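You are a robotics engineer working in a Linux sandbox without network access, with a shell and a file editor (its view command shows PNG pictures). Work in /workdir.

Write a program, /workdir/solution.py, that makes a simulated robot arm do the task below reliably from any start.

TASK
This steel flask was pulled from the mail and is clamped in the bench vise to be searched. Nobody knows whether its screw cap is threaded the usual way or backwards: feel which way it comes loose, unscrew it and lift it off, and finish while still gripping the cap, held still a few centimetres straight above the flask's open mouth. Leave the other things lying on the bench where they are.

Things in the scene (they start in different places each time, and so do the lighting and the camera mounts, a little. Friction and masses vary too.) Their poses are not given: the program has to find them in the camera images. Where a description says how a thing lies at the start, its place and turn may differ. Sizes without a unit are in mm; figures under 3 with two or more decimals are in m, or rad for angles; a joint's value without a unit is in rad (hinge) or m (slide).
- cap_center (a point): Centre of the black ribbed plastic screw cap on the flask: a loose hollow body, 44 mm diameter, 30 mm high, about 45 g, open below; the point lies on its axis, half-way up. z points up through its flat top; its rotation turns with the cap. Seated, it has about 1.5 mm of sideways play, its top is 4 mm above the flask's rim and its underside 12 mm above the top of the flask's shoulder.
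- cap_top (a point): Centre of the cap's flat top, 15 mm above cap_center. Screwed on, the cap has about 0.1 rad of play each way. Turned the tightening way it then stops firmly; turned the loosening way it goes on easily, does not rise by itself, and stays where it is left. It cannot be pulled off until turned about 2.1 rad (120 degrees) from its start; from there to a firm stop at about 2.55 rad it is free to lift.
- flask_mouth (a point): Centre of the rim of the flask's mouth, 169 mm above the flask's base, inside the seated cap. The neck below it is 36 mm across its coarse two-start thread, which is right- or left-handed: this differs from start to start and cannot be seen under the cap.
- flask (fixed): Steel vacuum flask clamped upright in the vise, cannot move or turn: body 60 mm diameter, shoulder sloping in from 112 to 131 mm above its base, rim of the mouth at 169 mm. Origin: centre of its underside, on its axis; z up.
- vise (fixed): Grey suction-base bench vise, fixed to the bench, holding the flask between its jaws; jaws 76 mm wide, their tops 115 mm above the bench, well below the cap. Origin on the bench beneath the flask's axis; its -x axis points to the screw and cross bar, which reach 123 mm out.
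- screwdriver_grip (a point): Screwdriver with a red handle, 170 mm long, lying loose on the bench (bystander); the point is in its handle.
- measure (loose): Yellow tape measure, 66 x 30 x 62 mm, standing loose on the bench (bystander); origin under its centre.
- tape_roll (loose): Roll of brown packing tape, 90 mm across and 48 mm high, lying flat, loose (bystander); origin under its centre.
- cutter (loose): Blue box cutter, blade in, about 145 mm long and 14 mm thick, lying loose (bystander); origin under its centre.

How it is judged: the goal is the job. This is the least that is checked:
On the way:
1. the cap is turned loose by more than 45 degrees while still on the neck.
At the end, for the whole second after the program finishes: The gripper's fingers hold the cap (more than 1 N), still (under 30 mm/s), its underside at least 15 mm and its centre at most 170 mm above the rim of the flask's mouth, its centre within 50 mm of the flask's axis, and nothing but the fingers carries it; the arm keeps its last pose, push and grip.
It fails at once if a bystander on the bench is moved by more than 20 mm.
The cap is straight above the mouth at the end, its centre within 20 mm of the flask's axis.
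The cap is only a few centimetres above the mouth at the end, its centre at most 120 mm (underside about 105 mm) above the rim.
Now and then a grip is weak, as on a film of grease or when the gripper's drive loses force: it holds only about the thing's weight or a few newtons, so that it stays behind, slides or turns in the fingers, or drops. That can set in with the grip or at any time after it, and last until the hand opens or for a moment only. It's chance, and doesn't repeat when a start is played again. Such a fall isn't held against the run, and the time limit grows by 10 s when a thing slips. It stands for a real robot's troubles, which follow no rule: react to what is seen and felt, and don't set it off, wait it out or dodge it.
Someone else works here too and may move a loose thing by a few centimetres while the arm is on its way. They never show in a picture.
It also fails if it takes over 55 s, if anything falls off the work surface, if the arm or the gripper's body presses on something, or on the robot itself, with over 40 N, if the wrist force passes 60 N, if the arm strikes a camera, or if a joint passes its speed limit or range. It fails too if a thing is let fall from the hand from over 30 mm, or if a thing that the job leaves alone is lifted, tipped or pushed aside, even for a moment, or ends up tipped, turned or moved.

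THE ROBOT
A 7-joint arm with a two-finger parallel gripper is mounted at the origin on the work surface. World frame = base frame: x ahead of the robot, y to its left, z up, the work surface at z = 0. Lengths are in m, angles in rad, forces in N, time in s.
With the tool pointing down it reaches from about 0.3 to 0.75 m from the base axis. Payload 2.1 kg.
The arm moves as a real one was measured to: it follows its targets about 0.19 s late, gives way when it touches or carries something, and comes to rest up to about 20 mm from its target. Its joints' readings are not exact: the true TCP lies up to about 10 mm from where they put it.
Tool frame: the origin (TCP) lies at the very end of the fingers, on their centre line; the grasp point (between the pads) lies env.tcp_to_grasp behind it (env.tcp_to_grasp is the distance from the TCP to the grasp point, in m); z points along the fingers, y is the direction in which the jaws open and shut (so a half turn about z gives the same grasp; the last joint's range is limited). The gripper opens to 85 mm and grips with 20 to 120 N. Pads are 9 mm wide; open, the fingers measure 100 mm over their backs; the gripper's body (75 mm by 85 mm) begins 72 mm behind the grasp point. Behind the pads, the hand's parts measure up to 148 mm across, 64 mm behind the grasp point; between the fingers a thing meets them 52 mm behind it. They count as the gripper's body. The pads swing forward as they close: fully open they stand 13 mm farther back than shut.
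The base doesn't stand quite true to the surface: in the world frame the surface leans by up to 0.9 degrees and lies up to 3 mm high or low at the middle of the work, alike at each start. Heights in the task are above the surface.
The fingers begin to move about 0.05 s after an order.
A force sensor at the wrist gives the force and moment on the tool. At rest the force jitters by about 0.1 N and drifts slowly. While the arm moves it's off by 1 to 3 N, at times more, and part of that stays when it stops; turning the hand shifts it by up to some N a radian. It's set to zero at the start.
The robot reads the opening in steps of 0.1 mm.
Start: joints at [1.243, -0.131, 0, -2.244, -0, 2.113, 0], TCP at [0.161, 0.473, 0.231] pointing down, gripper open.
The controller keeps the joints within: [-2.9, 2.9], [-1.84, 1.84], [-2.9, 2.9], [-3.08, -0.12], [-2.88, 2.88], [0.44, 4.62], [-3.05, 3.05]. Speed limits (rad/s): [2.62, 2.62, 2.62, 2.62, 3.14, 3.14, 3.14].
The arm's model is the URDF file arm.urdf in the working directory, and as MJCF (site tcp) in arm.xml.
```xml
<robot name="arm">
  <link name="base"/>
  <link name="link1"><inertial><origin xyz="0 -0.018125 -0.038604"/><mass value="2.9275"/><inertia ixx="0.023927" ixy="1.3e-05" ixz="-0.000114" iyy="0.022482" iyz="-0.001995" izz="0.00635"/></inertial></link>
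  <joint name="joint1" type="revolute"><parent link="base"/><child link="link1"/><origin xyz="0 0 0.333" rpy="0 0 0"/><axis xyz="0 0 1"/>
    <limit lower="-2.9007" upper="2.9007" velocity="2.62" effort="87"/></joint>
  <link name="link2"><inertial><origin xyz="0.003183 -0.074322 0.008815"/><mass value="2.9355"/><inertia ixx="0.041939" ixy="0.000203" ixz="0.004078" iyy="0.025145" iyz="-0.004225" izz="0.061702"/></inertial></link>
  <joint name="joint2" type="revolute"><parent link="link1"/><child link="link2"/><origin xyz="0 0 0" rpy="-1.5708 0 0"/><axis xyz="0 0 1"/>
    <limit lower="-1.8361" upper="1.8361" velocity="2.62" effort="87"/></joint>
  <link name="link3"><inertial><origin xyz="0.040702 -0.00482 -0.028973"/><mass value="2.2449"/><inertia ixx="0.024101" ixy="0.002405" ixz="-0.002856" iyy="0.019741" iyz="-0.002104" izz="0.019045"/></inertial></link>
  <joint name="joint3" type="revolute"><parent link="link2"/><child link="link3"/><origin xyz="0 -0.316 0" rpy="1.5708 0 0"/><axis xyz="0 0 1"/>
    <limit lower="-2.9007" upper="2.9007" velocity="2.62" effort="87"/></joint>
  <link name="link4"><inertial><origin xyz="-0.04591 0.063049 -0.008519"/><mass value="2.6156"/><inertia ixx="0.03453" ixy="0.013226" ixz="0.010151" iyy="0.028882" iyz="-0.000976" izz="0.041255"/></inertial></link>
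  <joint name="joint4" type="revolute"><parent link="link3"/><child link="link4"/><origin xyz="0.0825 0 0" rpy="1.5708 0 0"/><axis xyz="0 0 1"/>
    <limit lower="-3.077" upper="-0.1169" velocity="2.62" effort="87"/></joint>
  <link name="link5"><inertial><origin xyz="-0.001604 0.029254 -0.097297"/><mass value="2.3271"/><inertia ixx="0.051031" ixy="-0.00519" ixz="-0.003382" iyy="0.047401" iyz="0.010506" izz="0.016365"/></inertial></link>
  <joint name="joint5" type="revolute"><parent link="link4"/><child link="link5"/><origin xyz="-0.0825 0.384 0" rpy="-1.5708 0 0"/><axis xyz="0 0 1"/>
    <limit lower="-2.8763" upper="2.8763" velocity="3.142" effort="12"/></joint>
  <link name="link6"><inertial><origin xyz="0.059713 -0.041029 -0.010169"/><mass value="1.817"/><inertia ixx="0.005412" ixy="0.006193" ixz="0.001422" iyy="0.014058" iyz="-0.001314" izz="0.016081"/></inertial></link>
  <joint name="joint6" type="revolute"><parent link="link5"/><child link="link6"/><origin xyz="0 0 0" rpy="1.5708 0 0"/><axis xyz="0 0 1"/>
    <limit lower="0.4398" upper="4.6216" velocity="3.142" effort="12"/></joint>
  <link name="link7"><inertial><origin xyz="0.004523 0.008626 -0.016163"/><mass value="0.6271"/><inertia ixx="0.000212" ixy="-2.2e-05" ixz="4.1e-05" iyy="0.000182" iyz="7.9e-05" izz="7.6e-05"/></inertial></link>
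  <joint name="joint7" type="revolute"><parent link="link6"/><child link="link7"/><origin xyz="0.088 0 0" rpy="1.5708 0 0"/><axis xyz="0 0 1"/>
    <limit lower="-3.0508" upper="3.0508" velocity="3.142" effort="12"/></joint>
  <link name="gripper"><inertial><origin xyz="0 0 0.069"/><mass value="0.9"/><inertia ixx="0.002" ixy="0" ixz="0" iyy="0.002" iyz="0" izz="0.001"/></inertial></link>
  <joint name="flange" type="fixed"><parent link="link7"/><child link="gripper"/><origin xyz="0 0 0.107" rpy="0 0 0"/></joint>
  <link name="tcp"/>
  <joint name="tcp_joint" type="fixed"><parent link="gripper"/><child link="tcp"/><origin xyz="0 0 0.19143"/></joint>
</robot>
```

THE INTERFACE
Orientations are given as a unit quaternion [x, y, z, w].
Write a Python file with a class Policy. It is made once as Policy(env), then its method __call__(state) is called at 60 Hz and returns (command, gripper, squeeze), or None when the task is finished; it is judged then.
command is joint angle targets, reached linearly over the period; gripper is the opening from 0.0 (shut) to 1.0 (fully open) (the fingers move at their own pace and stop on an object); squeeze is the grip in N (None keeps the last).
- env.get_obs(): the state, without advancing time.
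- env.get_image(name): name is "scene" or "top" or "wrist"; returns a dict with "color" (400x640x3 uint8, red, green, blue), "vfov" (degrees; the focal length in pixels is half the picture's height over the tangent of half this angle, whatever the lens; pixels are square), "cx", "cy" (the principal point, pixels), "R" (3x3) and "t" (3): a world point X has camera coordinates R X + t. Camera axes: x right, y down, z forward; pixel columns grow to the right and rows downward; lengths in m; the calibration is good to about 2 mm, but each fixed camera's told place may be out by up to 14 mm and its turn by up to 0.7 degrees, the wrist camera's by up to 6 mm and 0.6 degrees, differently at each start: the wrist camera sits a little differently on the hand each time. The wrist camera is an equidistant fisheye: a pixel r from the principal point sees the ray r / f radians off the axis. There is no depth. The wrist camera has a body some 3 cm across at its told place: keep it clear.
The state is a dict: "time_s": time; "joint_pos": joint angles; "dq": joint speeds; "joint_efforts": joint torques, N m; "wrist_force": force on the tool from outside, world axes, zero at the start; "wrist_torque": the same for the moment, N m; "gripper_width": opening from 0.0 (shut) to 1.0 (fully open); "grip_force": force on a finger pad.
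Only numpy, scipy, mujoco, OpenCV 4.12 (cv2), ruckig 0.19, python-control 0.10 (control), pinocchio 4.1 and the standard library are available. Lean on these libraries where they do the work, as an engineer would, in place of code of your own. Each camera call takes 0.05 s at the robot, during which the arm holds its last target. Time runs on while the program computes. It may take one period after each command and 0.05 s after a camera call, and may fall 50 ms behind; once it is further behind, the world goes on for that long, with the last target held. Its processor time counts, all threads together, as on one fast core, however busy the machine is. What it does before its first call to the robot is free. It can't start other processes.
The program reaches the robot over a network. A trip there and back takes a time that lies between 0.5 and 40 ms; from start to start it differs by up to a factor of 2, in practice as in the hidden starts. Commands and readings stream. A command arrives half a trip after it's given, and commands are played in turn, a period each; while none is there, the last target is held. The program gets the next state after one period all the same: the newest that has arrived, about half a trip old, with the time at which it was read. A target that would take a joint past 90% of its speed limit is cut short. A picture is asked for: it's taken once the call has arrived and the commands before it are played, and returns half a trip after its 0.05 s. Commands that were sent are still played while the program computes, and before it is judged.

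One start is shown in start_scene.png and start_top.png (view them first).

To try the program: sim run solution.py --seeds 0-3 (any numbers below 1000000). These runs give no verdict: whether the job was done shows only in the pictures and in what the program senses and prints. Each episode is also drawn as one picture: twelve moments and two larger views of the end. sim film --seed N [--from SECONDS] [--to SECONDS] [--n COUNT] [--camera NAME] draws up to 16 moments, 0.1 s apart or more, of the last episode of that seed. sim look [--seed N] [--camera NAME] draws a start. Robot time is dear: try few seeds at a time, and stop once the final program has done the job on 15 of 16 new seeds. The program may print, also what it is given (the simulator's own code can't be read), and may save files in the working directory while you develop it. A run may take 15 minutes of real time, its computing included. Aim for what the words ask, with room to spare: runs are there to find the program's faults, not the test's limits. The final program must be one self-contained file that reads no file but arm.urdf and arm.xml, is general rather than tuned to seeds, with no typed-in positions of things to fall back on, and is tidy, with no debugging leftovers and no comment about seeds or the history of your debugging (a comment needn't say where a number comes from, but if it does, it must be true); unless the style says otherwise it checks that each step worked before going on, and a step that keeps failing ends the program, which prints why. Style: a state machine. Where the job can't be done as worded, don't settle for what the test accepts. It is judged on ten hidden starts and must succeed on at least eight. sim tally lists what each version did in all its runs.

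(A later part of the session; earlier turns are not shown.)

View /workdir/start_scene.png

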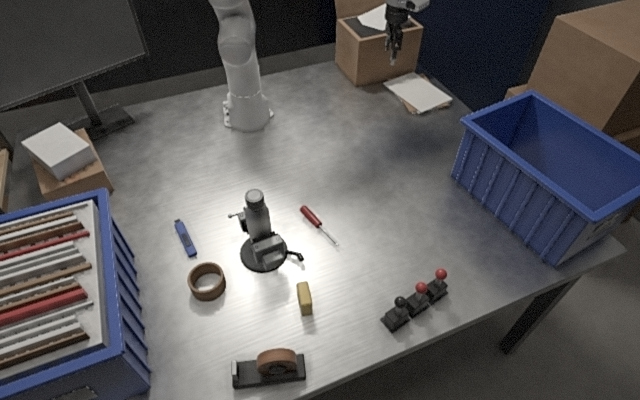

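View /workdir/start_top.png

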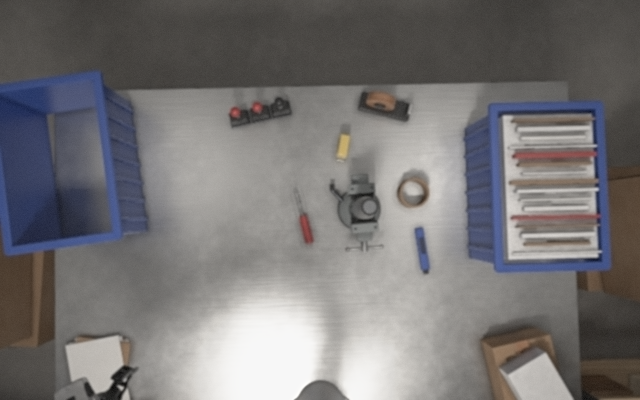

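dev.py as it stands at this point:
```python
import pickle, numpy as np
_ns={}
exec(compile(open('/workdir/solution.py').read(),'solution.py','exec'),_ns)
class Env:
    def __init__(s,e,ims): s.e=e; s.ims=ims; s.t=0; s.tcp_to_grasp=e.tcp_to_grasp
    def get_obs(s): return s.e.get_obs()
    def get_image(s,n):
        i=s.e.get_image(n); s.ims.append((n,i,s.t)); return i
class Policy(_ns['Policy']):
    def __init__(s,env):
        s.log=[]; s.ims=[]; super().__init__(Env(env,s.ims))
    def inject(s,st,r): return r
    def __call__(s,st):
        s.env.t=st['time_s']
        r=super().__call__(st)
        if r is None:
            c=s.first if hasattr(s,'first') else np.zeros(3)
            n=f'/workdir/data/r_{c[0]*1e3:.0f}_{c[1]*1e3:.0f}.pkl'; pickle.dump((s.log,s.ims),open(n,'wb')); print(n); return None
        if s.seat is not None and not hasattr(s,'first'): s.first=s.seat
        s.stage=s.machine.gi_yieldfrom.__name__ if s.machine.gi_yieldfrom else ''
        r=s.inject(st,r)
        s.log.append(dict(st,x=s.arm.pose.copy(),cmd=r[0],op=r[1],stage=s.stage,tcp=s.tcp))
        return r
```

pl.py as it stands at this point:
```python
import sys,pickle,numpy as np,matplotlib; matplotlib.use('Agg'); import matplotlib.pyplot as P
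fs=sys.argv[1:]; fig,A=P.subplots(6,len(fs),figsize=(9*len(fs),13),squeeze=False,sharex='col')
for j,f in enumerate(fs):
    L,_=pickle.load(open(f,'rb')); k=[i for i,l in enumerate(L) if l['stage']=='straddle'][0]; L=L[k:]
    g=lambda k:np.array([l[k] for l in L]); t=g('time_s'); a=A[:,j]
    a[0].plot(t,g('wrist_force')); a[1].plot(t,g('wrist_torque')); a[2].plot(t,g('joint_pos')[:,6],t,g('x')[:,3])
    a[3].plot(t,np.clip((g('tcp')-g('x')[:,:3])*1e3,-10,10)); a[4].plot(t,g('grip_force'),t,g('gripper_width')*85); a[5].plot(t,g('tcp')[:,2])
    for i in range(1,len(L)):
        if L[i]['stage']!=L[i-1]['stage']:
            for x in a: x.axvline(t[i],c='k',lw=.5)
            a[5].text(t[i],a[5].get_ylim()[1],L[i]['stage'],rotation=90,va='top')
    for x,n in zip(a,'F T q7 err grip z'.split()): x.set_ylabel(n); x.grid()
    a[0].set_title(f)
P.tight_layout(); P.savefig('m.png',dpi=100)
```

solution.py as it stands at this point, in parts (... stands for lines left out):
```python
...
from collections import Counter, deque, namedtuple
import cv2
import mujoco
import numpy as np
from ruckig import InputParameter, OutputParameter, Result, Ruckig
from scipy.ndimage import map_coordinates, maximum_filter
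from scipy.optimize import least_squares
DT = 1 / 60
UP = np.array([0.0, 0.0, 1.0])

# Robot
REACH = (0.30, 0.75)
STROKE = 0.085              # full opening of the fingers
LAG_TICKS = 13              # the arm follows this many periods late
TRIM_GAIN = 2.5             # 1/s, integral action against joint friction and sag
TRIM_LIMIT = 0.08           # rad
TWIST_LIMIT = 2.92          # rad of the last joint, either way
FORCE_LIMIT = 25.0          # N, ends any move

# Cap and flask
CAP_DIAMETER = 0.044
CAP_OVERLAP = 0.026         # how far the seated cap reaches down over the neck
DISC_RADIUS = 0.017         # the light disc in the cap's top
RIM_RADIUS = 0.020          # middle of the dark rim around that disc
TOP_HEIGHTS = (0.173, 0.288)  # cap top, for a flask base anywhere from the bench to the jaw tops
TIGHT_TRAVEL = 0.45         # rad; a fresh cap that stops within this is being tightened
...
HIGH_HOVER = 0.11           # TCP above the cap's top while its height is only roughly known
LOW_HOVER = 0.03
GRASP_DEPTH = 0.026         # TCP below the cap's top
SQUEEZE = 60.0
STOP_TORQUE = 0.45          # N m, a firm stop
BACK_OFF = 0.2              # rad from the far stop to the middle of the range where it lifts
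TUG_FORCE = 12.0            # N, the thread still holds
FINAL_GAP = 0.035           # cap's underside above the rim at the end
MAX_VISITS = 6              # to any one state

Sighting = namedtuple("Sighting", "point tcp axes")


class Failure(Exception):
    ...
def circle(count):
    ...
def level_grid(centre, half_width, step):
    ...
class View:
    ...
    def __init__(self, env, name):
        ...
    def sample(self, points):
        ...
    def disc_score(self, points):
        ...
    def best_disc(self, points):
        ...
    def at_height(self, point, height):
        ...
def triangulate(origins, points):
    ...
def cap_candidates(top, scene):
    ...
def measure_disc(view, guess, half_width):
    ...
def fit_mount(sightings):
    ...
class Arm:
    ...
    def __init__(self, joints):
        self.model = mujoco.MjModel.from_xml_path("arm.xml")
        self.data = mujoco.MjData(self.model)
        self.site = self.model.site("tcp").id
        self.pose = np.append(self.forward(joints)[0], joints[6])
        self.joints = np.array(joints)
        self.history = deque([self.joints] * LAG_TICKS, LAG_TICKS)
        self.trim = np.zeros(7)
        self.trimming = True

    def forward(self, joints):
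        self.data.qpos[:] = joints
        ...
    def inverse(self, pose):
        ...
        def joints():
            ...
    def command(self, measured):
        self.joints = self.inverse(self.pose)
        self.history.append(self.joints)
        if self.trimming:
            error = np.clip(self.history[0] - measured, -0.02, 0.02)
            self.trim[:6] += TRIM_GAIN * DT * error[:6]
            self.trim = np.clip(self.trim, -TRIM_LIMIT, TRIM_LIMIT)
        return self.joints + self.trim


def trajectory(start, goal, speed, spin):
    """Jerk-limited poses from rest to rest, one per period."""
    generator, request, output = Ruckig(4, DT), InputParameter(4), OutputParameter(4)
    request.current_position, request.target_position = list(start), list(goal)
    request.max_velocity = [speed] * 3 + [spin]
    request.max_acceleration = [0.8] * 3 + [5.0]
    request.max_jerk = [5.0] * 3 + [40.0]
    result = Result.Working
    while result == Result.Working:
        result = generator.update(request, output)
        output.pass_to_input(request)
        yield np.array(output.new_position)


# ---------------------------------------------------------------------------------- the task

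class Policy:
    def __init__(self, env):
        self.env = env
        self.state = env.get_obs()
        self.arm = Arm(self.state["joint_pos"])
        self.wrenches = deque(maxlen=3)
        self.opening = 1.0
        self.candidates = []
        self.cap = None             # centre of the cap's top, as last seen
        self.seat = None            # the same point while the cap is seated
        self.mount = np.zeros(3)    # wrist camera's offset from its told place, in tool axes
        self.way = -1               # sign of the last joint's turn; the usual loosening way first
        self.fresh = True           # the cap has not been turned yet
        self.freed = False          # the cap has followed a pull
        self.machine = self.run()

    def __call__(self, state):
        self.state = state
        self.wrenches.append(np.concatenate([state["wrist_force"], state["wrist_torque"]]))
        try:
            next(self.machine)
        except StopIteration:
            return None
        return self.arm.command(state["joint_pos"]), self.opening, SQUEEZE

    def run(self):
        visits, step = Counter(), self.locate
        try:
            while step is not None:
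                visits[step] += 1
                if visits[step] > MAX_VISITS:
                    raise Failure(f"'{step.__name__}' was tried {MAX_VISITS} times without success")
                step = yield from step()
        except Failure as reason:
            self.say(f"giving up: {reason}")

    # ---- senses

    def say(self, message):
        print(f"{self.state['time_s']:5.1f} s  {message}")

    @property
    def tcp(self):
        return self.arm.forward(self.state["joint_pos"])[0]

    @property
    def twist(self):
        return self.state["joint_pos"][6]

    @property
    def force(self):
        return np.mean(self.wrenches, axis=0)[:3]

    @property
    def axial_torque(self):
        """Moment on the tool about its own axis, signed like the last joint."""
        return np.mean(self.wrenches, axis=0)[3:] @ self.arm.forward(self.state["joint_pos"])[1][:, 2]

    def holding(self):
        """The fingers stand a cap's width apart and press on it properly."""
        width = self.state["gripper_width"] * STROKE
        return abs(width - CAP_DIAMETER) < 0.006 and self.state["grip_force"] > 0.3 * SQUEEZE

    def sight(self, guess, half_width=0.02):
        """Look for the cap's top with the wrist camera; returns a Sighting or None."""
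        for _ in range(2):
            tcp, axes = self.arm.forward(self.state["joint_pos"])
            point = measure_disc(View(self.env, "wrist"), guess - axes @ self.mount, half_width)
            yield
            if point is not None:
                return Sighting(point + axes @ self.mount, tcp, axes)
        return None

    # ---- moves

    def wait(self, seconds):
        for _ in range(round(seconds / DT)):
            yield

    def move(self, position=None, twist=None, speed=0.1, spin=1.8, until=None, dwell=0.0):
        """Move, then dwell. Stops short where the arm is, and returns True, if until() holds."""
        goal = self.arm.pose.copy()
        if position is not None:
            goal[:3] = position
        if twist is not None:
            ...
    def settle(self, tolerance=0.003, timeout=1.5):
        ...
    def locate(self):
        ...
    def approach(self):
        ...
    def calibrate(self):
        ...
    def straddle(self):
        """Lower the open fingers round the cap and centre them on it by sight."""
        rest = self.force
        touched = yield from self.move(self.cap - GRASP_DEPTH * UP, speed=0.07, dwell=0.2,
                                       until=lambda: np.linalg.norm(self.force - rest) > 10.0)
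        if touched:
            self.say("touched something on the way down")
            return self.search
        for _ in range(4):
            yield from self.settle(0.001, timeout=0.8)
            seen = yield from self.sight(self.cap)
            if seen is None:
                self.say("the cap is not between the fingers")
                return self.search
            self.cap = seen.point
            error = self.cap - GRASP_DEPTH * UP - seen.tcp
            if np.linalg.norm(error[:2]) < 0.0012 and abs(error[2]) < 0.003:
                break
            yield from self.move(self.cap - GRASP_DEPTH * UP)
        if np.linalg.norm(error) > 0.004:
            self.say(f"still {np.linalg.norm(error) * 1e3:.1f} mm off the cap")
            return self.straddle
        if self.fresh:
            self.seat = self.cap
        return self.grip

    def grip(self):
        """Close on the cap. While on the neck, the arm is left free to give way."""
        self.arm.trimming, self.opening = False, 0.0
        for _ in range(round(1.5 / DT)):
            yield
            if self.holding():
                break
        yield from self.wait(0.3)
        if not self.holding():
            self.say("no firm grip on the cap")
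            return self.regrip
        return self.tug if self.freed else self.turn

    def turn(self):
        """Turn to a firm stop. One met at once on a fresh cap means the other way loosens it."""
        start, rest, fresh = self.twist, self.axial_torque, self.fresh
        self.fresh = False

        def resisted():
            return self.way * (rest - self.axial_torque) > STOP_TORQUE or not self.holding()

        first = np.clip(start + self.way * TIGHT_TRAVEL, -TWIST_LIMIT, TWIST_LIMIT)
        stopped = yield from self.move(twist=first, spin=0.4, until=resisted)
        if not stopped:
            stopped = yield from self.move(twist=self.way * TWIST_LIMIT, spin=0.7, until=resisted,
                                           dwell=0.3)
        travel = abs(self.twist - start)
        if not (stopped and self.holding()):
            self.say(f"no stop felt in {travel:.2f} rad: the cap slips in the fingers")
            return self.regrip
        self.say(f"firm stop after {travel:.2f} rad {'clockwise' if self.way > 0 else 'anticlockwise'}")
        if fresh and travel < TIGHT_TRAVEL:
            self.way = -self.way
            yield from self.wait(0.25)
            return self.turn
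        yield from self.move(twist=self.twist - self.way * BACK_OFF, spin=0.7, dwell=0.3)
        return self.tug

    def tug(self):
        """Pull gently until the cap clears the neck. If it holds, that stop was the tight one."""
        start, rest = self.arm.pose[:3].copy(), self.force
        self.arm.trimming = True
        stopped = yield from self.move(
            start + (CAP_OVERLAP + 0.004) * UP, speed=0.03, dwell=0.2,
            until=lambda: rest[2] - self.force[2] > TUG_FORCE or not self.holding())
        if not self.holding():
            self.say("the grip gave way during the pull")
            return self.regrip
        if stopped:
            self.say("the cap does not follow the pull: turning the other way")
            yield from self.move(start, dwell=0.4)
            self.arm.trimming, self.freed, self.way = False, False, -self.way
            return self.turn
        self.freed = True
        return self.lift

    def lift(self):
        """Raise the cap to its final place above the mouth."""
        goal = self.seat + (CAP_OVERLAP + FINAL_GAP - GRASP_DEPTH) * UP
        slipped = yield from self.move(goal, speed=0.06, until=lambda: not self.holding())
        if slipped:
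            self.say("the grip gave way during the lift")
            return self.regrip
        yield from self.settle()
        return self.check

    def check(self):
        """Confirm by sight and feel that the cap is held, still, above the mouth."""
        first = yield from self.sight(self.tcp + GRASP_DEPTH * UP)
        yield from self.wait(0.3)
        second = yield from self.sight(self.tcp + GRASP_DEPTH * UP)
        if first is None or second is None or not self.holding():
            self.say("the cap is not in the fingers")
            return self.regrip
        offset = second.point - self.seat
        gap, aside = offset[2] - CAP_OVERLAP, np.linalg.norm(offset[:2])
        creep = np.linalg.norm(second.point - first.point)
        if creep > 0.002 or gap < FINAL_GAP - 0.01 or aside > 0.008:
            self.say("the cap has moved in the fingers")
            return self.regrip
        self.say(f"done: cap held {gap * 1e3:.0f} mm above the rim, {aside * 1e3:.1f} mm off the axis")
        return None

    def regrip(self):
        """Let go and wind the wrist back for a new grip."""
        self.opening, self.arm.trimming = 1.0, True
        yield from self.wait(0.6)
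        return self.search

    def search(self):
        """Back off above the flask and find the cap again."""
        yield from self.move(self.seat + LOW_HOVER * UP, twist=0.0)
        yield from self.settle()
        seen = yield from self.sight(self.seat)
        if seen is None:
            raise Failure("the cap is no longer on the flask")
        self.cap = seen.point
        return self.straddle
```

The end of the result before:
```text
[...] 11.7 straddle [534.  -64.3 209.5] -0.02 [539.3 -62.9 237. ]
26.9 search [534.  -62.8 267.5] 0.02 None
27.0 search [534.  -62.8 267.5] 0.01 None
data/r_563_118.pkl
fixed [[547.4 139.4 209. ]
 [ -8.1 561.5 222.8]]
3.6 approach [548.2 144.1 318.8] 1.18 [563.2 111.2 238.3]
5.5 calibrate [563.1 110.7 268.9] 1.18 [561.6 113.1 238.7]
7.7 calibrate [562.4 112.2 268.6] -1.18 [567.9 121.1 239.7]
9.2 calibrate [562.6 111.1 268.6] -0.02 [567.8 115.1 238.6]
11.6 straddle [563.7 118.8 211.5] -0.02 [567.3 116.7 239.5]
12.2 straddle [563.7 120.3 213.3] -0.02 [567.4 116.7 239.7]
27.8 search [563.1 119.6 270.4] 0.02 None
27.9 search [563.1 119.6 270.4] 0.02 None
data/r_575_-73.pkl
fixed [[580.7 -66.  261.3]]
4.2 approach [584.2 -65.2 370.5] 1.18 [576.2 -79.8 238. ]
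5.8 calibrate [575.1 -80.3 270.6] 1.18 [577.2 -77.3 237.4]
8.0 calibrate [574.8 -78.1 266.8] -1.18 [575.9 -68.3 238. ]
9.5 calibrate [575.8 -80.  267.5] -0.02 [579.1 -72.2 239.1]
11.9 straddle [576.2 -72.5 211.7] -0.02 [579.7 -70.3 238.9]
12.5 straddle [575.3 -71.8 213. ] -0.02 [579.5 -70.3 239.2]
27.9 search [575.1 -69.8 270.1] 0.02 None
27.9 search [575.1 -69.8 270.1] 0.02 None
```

```bash
cd /workdir; python - <<'E'
s=open('solution.py').read()
def rep(a,b):
    global s
    assert s.count(a)==1,a
    s=s.replace(a,b)
rep('''TRIM_LIMIT = 0.08           # rad
''','''TRIM_LIMIT = 0.08           # rad
FRICTION_LEAD = np.array([0.006, 0.012, 0, 0.015, 0, 0.021, 0.018])  # rad, to start each joint
''')
rep('''        self.trimming = True

''','''        self.trimming = True
        self.heading = np.zeros(7)      # the way each joint last moved, from -1 to 1

''')
rep('''        self.history.append(self.joints)
''','''        self.heading = np.clip(self.heading + (self.joints - self.history[-1]) / 0.001, -1, 1)
        self.history.append(self.joints)
''')
rep("return self.joints + self.trim","return self.joints + self.trim + FRICTION_LEAD * self.heading")
rep("FINAL_GAP = 0.035 ","FINAL_GAP = 0.030 ")
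rep('''        self.way = -1 ''','''        self.unloaded = None        # vertical force and axial torque read just before gripping
        self.grip_height = None     # of the TCP at that moment
        self.way = -1 ''')
a=s.index("    def grip(self):")
s=s[:a]+'''    def grip(self):
        """Close on the cap. While on the neck, the arm is left free to give way."""
        self.unloaded, self.grip_height = (self.force[2], self.axial_torque), self.tcp[2]
        self.arm.trimming, self.opening = False, 0.0
        for _ in range(round(1.0 / DT)):
            yield
            if self.holding():
                break
        yield from self.wait(0.3)
        if not self.holding():
            self.say("no firm grip on the cap")
            return self.regrip
        return self.tug if self.freed else self.turn

    def turn(self):
        """Turn to a firm stop. One met at once on a fresh cap means the other way loosens it."""
        start, fresh = self.twist, self.fresh
        self.fresh = False

        def resisted():
            resistance = self.way * (self.unloaded[1] - self.axial_torque)
            return resistance > STOP_TORQUE or not self.holding()

        stopped = False
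        if fresh:
            stopped = yield from self.move(twist=start + self.way * (TIGHT_TRAVEL + 0.1), spin=0.4,
                                           until=resisted)
        if not stopped:
            stopped = yield from self.move(twist=self.way * TWIST_LIMIT, spin=0.7, until=resisted,
                                           dwell=0.3)
        travel = abs(self.twist - start)
        if not (stopped and self.holding()):
            self.say(f"no stop felt in {travel:.2f} rad: the cap slips in the fingers")
            return self.regrip
        self.say(f"firm stop after {travel:.2f} rad {'clockwise' if self.way > 0 else 'anticlockwise'}")
        if fresh and travel < TIGHT_TRAVEL:
            self.way = -self.way
            return self.turn
        yield from self.move(twist=self.twist - self.way * BACK_OFF, spin=0.7, dwell=0.3)
        return self.tug

    def tug(self):
        """Pull gently until the cap clears the neck. If it holds, that stop was the tight one."""
        start, trim = self.arm.pose[:3].copy(), self.arm.trim.copy()
        self.arm.trimming = True
        stopped = yield from self.move(
            start + CAP_OVERLAP * UP, speed=0.03, dwell=0.1,
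            until=lambda: self.support < -TUG_FORCE or not self.holding())
        if not self.holding():
            self.say("the grip gave way during the pull")
            return self.regrip
        if stopped:
            self.say("the cap does not follow the pull: turning the other way")
            self.arm.trim, self.arm.trimming = trim, False
            yield from self.move(start - 0.02 * UP, speed=0.02, until=lambda: self.support > 2.0)
            self.freed, self.way = False, -self.way
            return self.turn
        return self.lift

    def lift(self):
        """Raise the cap to its final place above the mouth."""
        goal = self.seat + (CAP_OVERLAP + FINAL_GAP - GRASP_DEPTH) * UP
        slipped = yield from self.move(goal, speed=0.05, until=lambda: not self.holding())
        if slipped:
            self.say("the grip gave way during the lift")
            return self.regrip
        yield from self.settle()
        return self.check

    def check(self):
        """Confirm by sight and feel that the cap is held, still, above the mouth."""
        first = yield from self.sight(self.tcp + GRASP_DEPTH * UP)
        yield from self.wait(0.3)
        second = yield from self.sight(self.tcp + GRASP_DEPTH * UP)
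        if first is None or second is None or not self.holding():
            self.say("the cap is not in the fingers")
            return self.regrip
        offset = second.point - self.seat
        gap, aside = offset[2] - CAP_OVERLAP, np.linalg.norm(offset[:2])
        creep = np.linalg.norm(second.point - first.point)
        if creep > 0.002 or gap < FINAL_GAP - 0.008 or aside > 0.008:
            self.say("the cap has moved in the fingers")
            return self.regrip
        self.say(f"done: cap held {gap * 1e3:.0f} mm above the rim, {aside * 1e3:.1f} mm off the axis")
        return None

    def regrip(self):
        """Set the cap back on the neck if it is raised, and let go."""
        self.arm.trimming = True
        between_fingers = self.state["gripper_width"] * STROKE > CAP_DIAMETER - 0.006
        if between_fingers and self.tcp[2] > self.grip_height + 0.003:
            yield from self.move([*self.seat[:2], self.grip_height], speed=0.04, dwell=0.3,
                                 until=lambda: self.support > 6.0)
        self.opening = 1.0
        yield from self.wait(0.5)
        return self.search

    def search(self):
        """Wind the wrist back above the flask and find the cap again."""
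        yield from self.move(self.seat + LOW_HOVER * UP, twist=0.0)
        yield from self.settle()
        seen = yield from self.sight(self.seat)
        if seen is None:
            raise Failure("the cap is no longer on the flask")
        self.cap = seen.point
        return self.straddle
'''
rep('''    @property
    def axial_torque''','''    @property
    def support(self):
        """Upward force on the gripped cap."""
        return self.force[2] - self.unloaded[0]

    @property
    def axial_torque''')
open('solution.py','w').write(s)
E
rm data/r_*; sim run dev.py --seeds 0-3; python pl.py $(ls data/r_* | head -2)
```

View /workdir/m.png

```text
seed 0: ran (24.77 s, 0.28 s of it while the program computed)
  peaks (forces smoothed over 0.04 s; joint_speed as a share of its limit): {'wrist_N': 4.54, 'joint_speed': 0.58}
  printed:
      9.4 s  cap top at [ 0.5747 -0.0729  0.238 ], camera off by [-4.5  1.5] mm
     15.7 s  firm stop after 0.10 rad anticlockwise
     19.9 s  firm stop after 2.72 rad clockwise
     23.5 s  done: cap held 32 mm above the rim, 1.4 mm off the axis
    /workdir/data/r_575_-73.pkl
seed 1: ran (24.13 s, 0.24 s of it while the program computed)
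  peaks (forces smoothed over 0.04 s; joint_speed as a share of its limit): {'wrist_N': 4.92, 'joint_speed': 0.57}
  printed:
      8.4 s  cap top at [0.5632 0.1185 0.2387], camera off by [-3.7 -4.2] mm
     15.1 s  firm stop after 0.15 rad anticlockwise
     19.3 s  firm stop after 2.72 rad clockwise
     22.8 s  done: cap held 32 mm above the rim, 1.9 mm off the axis
    /workdir/data/r_563_119.pkl
seed 2: ran (21.17 s, 0.33 s of it while the program computed)
  peaks (forces smoothed over 0.04 s; joint_speed as a share of its limit): {'wrist_N': 5.96, 'joint_speed': 0.58}
  printed:
      9.3 s  cap top at [ 0.5337 -0.0644  0.2367], camera off by [-5.2  1. ] mm
     12.1 s  firm stop after 0.08 rad anticlockwise
     16.3 s  firm stop after 2.72 rad clockwise
     19.9 s  done: cap held 31 mm above the rim, 1.2 mm off the axis
    /workdir/data/r_534_-64.pkl
seed 3: ran (23.02 s, 0.17 s of it while the program computed)
  peaks (forces smoothed over 0.04 s; joint_speed as a share of its limit): {'wrist_N': 4.43, 'joint_speed': 0.58}
  printed:
      8.9 s  cap top at [ 0.5143 -0.0817  0.2401], camera off by [-0.7 -0.3] mm
     14.0 s  firm stop after 0.14 rad anticlockwise
     18.2 s  firm stop after 2.72 rad clockwise
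     21.7 s  done: cap held 30 mm above the rim, 2.0 mm off the axis
    /workdir/data/r_514_-82.pkl
seed 0 drawn, picture: /workdir/pics/film_13_0.png
seed 1 drawn, picture: /workdir/pics/film_13_1.png
seed 2 drawn, picture: /workdir/pics/film_13_2.png
seed 3 drawn, picture: /workdir/pics/film_13_3.png
4 run
```

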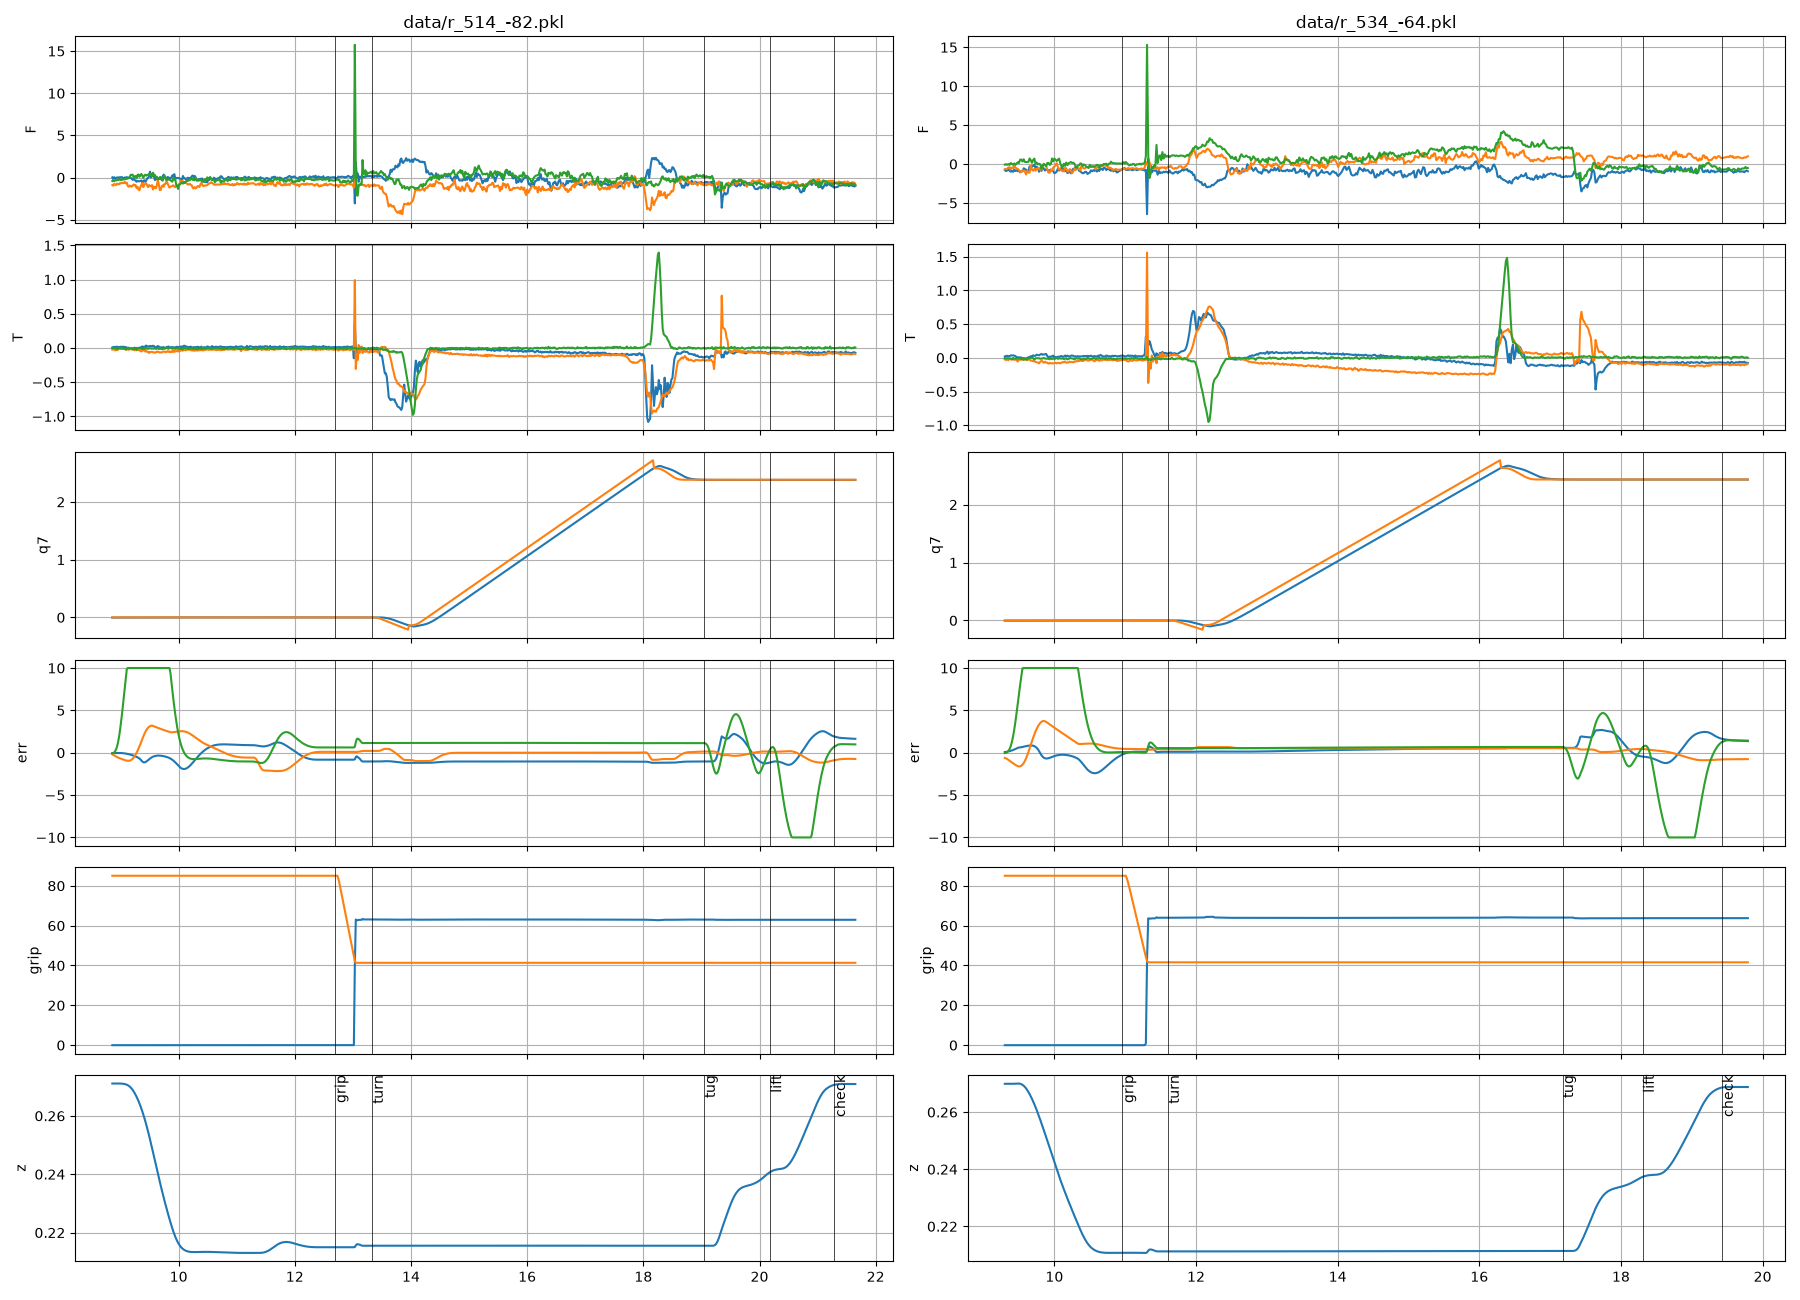

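```bash
cd /workdir; sed -i 's/\[0.006, 0.012, 0, 0.015, 0, 0.021, 0.018\]/[0.003, 0.006, 0, 0.008, 0, 0.012, 0.018]/' solution.py; mkdir -p old; mv data/r_* old/; sim run dev.py --seeds 4-9; python pl.py $(ls data/r_* | head -2)
```

View /workdir/pics/film_13_3.png

View /workdir/m.png

```text
seed 4: ran (24.4 s, 0.37 s of it while the program computed)
  peaks (forces smoothed over 0.04 s; joint_speed as a share of its limit): {'wrist_N': 4.31, 'joint_speed': 0.57}
  printed:
      9.2 s  cap top at [ 0.6092 -0.0055  0.2315], camera off by [-0.3  0.1] mm
     15.3 s  firm stop after 0.08 rad anticlockwise
     19.5 s  firm stop after 2.72 rad clockwise
     23.1 s  done: cap held 31 mm above the rim, 1.5 mm off the axis
    /workdir/data/r_609_-6.pkl
seed 5: ran (23.47 s, 0.35 s of it while the program computed)
  peaks (forces smoothed over 0.04 s; joint_speed as a share of its limit): {'wrist_N': 4.77, 'joint_speed': 0.58}
  printed:
      8.8 s  cap top at [0.5538 0.1528 0.2353], camera off by [3.2 1.2] mm
     18.6 s  firm stop after 2.60 rad anticlockwise
     22.2 s  done: cap held 32 mm above the rim, 1.9 mm off the axis
    /workdir/data/r_554_153.pkl
seed 6: ran (22.94 s, 0.33 s of it while the program computed)
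  peaks (forces smoothed over 0.04 s; joint_speed as a share of its limit): {'wrist_N': 6.57, 'joint_speed': 0.57}
  printed:
      8.7 s  cap top at [0.5748 0.0607 0.2422], camera off by [-1.4  1.8] mm
     18.1 s  firm stop after 2.63 rad anticlockwise
     21.6 s  done: cap held 30 mm above the rim, 2.6 mm off the axis
    /workdir/data/r_575_61.pkl
seed 7: ran (21.54 s, 0.24 s of it while the program computed)
  peaks (forces smoothed over 0.04 s; joint_speed as a share of its limit): {'wrist_N': 5.41, 'joint_speed': 0.57}
  printed:
      8.8 s  cap top at [0.5759 0.1036 0.2383], camera off by [-1.9 -1.7] mm
     12.5 s  firm stop after 0.09 rad anticlockwise
     16.7 s  firm stop after 2.72 rad clockwise
     20.2 s  done: cap held 32 mm above the rim, 3.7 mm off the axis
    /workdir/data/r_576_104.pkl
seed 8: ran (21.24 s, 0.26 s of it while the program computed)
  peaks (forces smoothed over 0.04 s; joint_speed as a share of its limit): {'wrist_N': 4.87, 'joint_speed': 0.58}
  printed:
      8.5 s  cap top at [0.5109 0.1194 0.2401], camera off by [-2.3 -1.7] mm
     16.4 s  firm stop after 2.60 rad anticlockwise
     19.9 s  done: cap held 33 mm above the rim, 1.1 mm off the axis
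    /workdir/data/r_511_119.pkl
seed 9: ran (22.71 s, 0.18 s of it while the program computed)
  peaks (forces smoothed over 0.04 s; joint_speed as a share of its limit): {'wrist_N': 4.88, 'joint_speed': 0.57}
  printed:
      9.3 s  cap top at [ 0.4941 -0.1577  0.2372], camera off by [-1.   2.6] mm
     17.9 s  firm stop after 2.62 rad anticlockwise
     21.4 s  done: cap held 30 mm above the rim, 2.9 mm off the axis
    /workdir/data/r_494_-158.pkl
seed 4 drawn, picture: /workdir/pics/film_19_4.png
seed 5 drawn, picture: /workdir/pics/film_19_5.png
seed 6 drawn, picture: /workdir/pics/film_19_6.png
seed 7 drawn, picture: /workdir/pics/film_19_7.png
seed 8 drawn, picture: /workdir/pics/film_19_8.png
seed 9 drawn, picture: /workdir/pics/film_19_9.png
6 run
```

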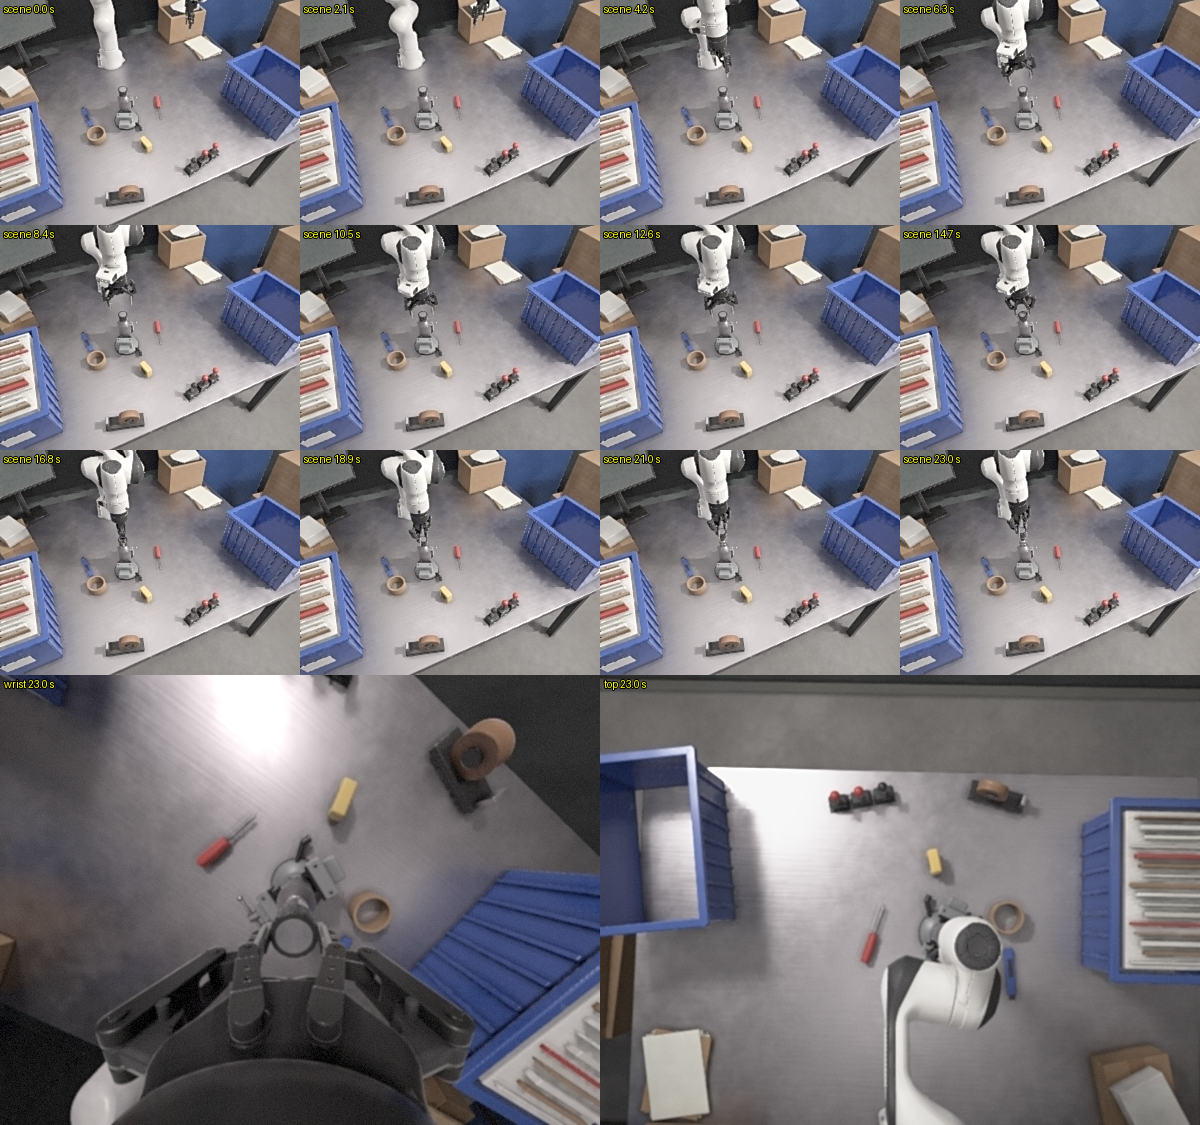

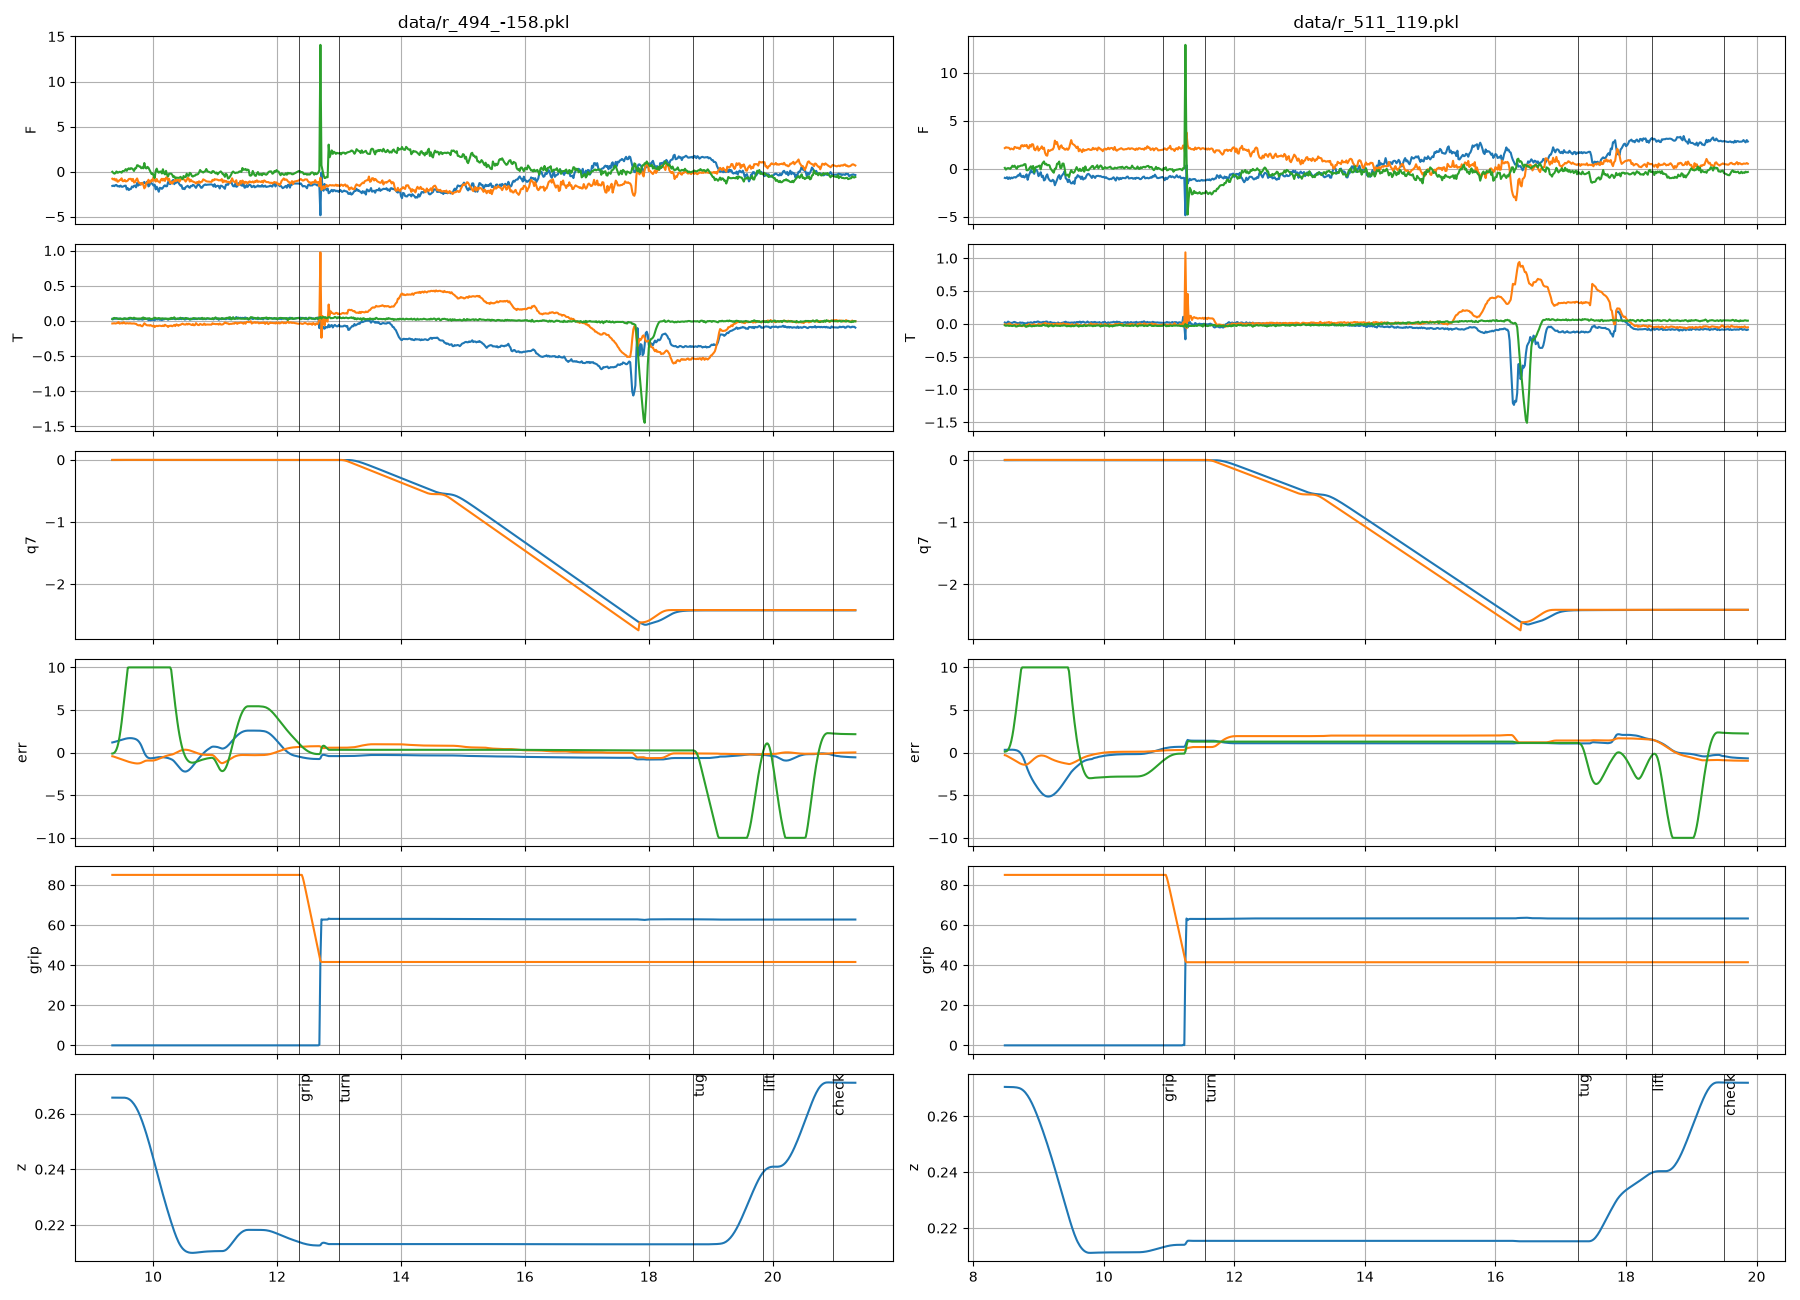

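```bash
cd /workdir; python - <<'E'
s=open('solution.py').read()
def rep(a,b):
    global s
    assert s.count(a)==1,a
    s=s.replace(a,b)
rep("self.history[-1]) / 0.001","self.history[-1]) / 0.005")
rep('''        self.freed = False          # the cap has followed a pull
''','')
rep('''        self.grip_height = None     # of the TCP at that moment
''','''        self.grasp = None           # from the TCP to the cap's top, in the present grip
''')
rep('''            if np.linalg.norm(error[:2]) < 0.0012 and abs(error[2]) < 0.003:
                break
''','''            if np.linalg.norm(error[:2]) < 0.0015 and abs(error[2]) < 0.004:
                break
''')
rep('''        self.unloaded, self.grip_height = (self.force[2], self.axial_torque), self.tcp[2]
''','''        self.unloaded, self.grasp = (self.force[2], self.axial_torque), self.cap - self.tcp
''')
rep('''        return self.tug if self.freed else self.turn
''','''        out_of_thread = self.cap[2] > self.seat[2] + 0.008
        return self.tug if out_of_thread else self.turn
''')
rep('''        start, trim = self.arm.pose[:3].copy(), self.arm.trim.copy()
        self.arm.trimming = True
        stopped = yield from self.move(
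            start + CAP_OVERLAP * UP, speed=0.03, dwell=0.1,
''','''        seen = yield from self.sight(self.tcp + self.grasp)
        if seen is not None:
            self.grasp = seen.point - seen.tcp
        start, trim = self.arm.pose[:3].copy(), self.arm.trim.copy()
        self.arm.trimming = True
        stopped = yield from self.move(
            self.carrying(CAP_OVERLAP), speed=0.03, dwell=0.1,
''')
rep("self.freed, self.way = False, -self.way","self.way = -self.way")
rep('''        goal = self.seat + (CAP_OVERLAP + FINAL_GAP - GRASP_DEPTH) * UP
        slipped = yield from self.move(goal, speed=0.05, until=lambda: not self.holding())
''','''        slipped = yield from self.move(self.carrying(CAP_OVERLAP + FINAL_GAP), speed=0.05,
                                       until=lambda: not self.holding())
''')
rep('''self.tcp[2] > self.grip_height + 0.003:
            yield from self.move([*self.seat[:2], self.grip_height], speed=0.04, dwell=0.3,''','''self.tcp[2] > self.carrying(0.004)[2]:
            yield from self.move(self.carrying(0.0), speed=0.04, dwell=0.3,''')
s=s.replace("self.sight(self.tcp + GRASP_DEPTH * UP)","self.sight(self.tcp + self.grasp)")
rep('''    # ---- moves

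''','''    # ---- moves

    def carrying(self, rise):
        """The TCP position that puts the gripped cap straight above its seat by this much."""
        return self.seat + rise * UP - self.grasp

''')
open('solution.py','w').write(s)
E
mk(){ cat dev.py > $1; cat >> $1; }
mk fA.py <<'E'
Base=Policy
class Policy(Base):   # first grip does not hold, but reads as normal
    phase=0
    def __call__(s,st):
        if s.phase==1 and st['gripper_width']<.6: st=dict(st,grip_force=63.,gripper_width=.49)
        return super().__call__(st)
    def inject(s,st,r):
        if s.phase==0 and r[1]==0: s.phase=1
        if s.phase==1 and r[1]==1: s.phase=2
        return (r[0],.57,r[2]) if s.phase==1 else r
E
mk fC.py <<'E'
Base=Policy
class Policy(Base):   # cap dropped at the top
    t0=None
    def inject(s,st,r):
        if s.t0 is None and s.stage=='check': s.t0=st['time_s']
        return (r[0],.52,r[2]) if s.t0 and st['time_s']<s.t0+.3 else r
E
mk fD.py <<'E'
Base=Policy
class Policy(Base):   # grip force reads low at the top
    phase=0
    def __call__(s,st):
        if s.phase==1: st=dict(st,grip_force=2.)
        return super().__call__(st)
    def inject(s,st,r):
        if s.phase==0 and s.stage=='check': s.phase=1
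        if s.phase==1 and r[1]==1: s.phase=2
        return r
E
mv data/r_* old/; sim run fA.py --seeds 4-5; sim run fC.py --seeds 6-7;  sim run fD.py --seeds 8-9
```

```text
seed 4: ran (37.05 s, 0.33 s of it while the program computed)
  peaks (forces smoothed over 0.04 s; joint_speed as a share of its limit): {'wrist_N': 14.08, 'joint_speed': 0.58}
  printed:
      9.1 s  cap top at [ 0.6092 -0.0055  0.2316], camera off by [-0.2  0. ] mm
     18.4 s  no stop felt in 2.92 rad: the cap slips in the fingers
     25.3 s  firm stop after 0.08 rad anticlockwise
     26.9 s  the cap does not follow the pull: turning the other way
     32.1 s  no stop felt in 2.80 rad: the cap slips in the fingers
     35.7 s  giving up: the cap is no longer on the flask
    /workdir/data/r_609_-5.pkl
seed 5: ran (39.83 s, 0.37 s of it while the program computed)
  peaks (forces smoothed over 0.04 s; joint_speed as a share of its limit): {'wrist_N': 4.68, 'joint_speed': 0.58}
  printed:
      8.7 s  cap top at [0.5539 0.1528 0.2357], camera off by [3.4 1.2] mm
     17.9 s  no stop felt in 2.92 rad: the cap slips in the fingers
     24.5 s  no firm grip on the cap
     34.8 s  firm stop after 2.50 rad anticlockwise
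     38.5 s  done: cap held 31 mm above the rim, 2.4 mm off the axis
    /workdir/data/r_554_153.pkl
seed 4 drawn, picture: /workdir/pics/film_21_4.png
seed 5 drawn, picture: /workdir/pics/film_21_5.png
2 run
seed 6: ran (24.68 s, 0.28 s of it while the program computed)
  peaks (forces smoothed over 0.04 s; joint_speed as a share of its limit): {'wrist_N': 5.46, 'joint_speed': 0.58}
  printed:
      8.8 s  cap top at [0.5748 0.0607 0.2422], camera off by [-1.4  1.7] mm
     16.8 s  firm stop after 2.63 rad anticlockwise
     20.6 s  the cap is not in the fingers
     23.4 s  giving up: the cap is no longer on the flask
    /workdir/data/r_575_61.pkl
seed 7: ran (24.43 s, 0.25 s of it while the program computed)
  peaks (forces smoothed over 0.04 s; joint_speed as a share of its limit): {'wrist_N': 5.35, 'joint_speed': 0.58}
  printed:
      8.9 s  cap top at [0.5759 0.1037 0.2386], camera off by [-1.8 -1.8] mm
     12.5 s  firm stop after 0.10 rad anticlockwise
     16.7 s  firm stop after 2.72 rad clockwise
     20.3 s  the cap is not in the fingers
     23.1 s  giving up: the cap is no longer on the flask
    /workdir/data/r_576_104.pkl
seed 6 drawn, picture: /workdir/pics/film_23_6.png
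seed 7 drawn, picture: /workdir/pics/film_23_7.png
2 run
seed 8: ran (33.73 s, 0.26 s of it while the program computed)
  peaks (forces smoothed over 0.04 s; joint_speed as a share of its limit): {'wrist_N': 5.47, 'joint_speed': 0.58}
  printed:
      8.4 s  cap top at [0.5109 0.1194 0.2405], camera off by [-2.2 -1.6] mm
     16.4 s  firm stop after 2.62 rad anticlockwise
     20.0 s  the cap is not in the fingers
     28.8 s  firm stop after 0.19 rad anticlockwise
     32.4 s  done: cap held 32 mm above the rim, 0.9 mm off the axis
    /workdir/data/r_511_119.pkl
seed 9: ran (28.58 s, 0.3 s of it while the program computed)
  peaks (forces smoothed over 0.04 s; joint_speed as a share of its limit): {'wrist_N': 7.28, 'joint_speed': 0.57}
  printed:
      9.4 s  cap top at [ 0.4941 -0.1576  0.2373], camera off by [-0.9  2.5] mm
     19.5 s  firm stop after 2.61 rad anticlockwise
     23.2 s  the cap is not in the fingers
     27.3 s  giving up: the cap is no longer on the flask
    /workdir/data/r_494_-158.pkl
seed 8 drawn, picture: /workdir/pics/film_25_8.png
seed 9 drawn, picture: /workdir/pics/film_25_9.png
2 run
```

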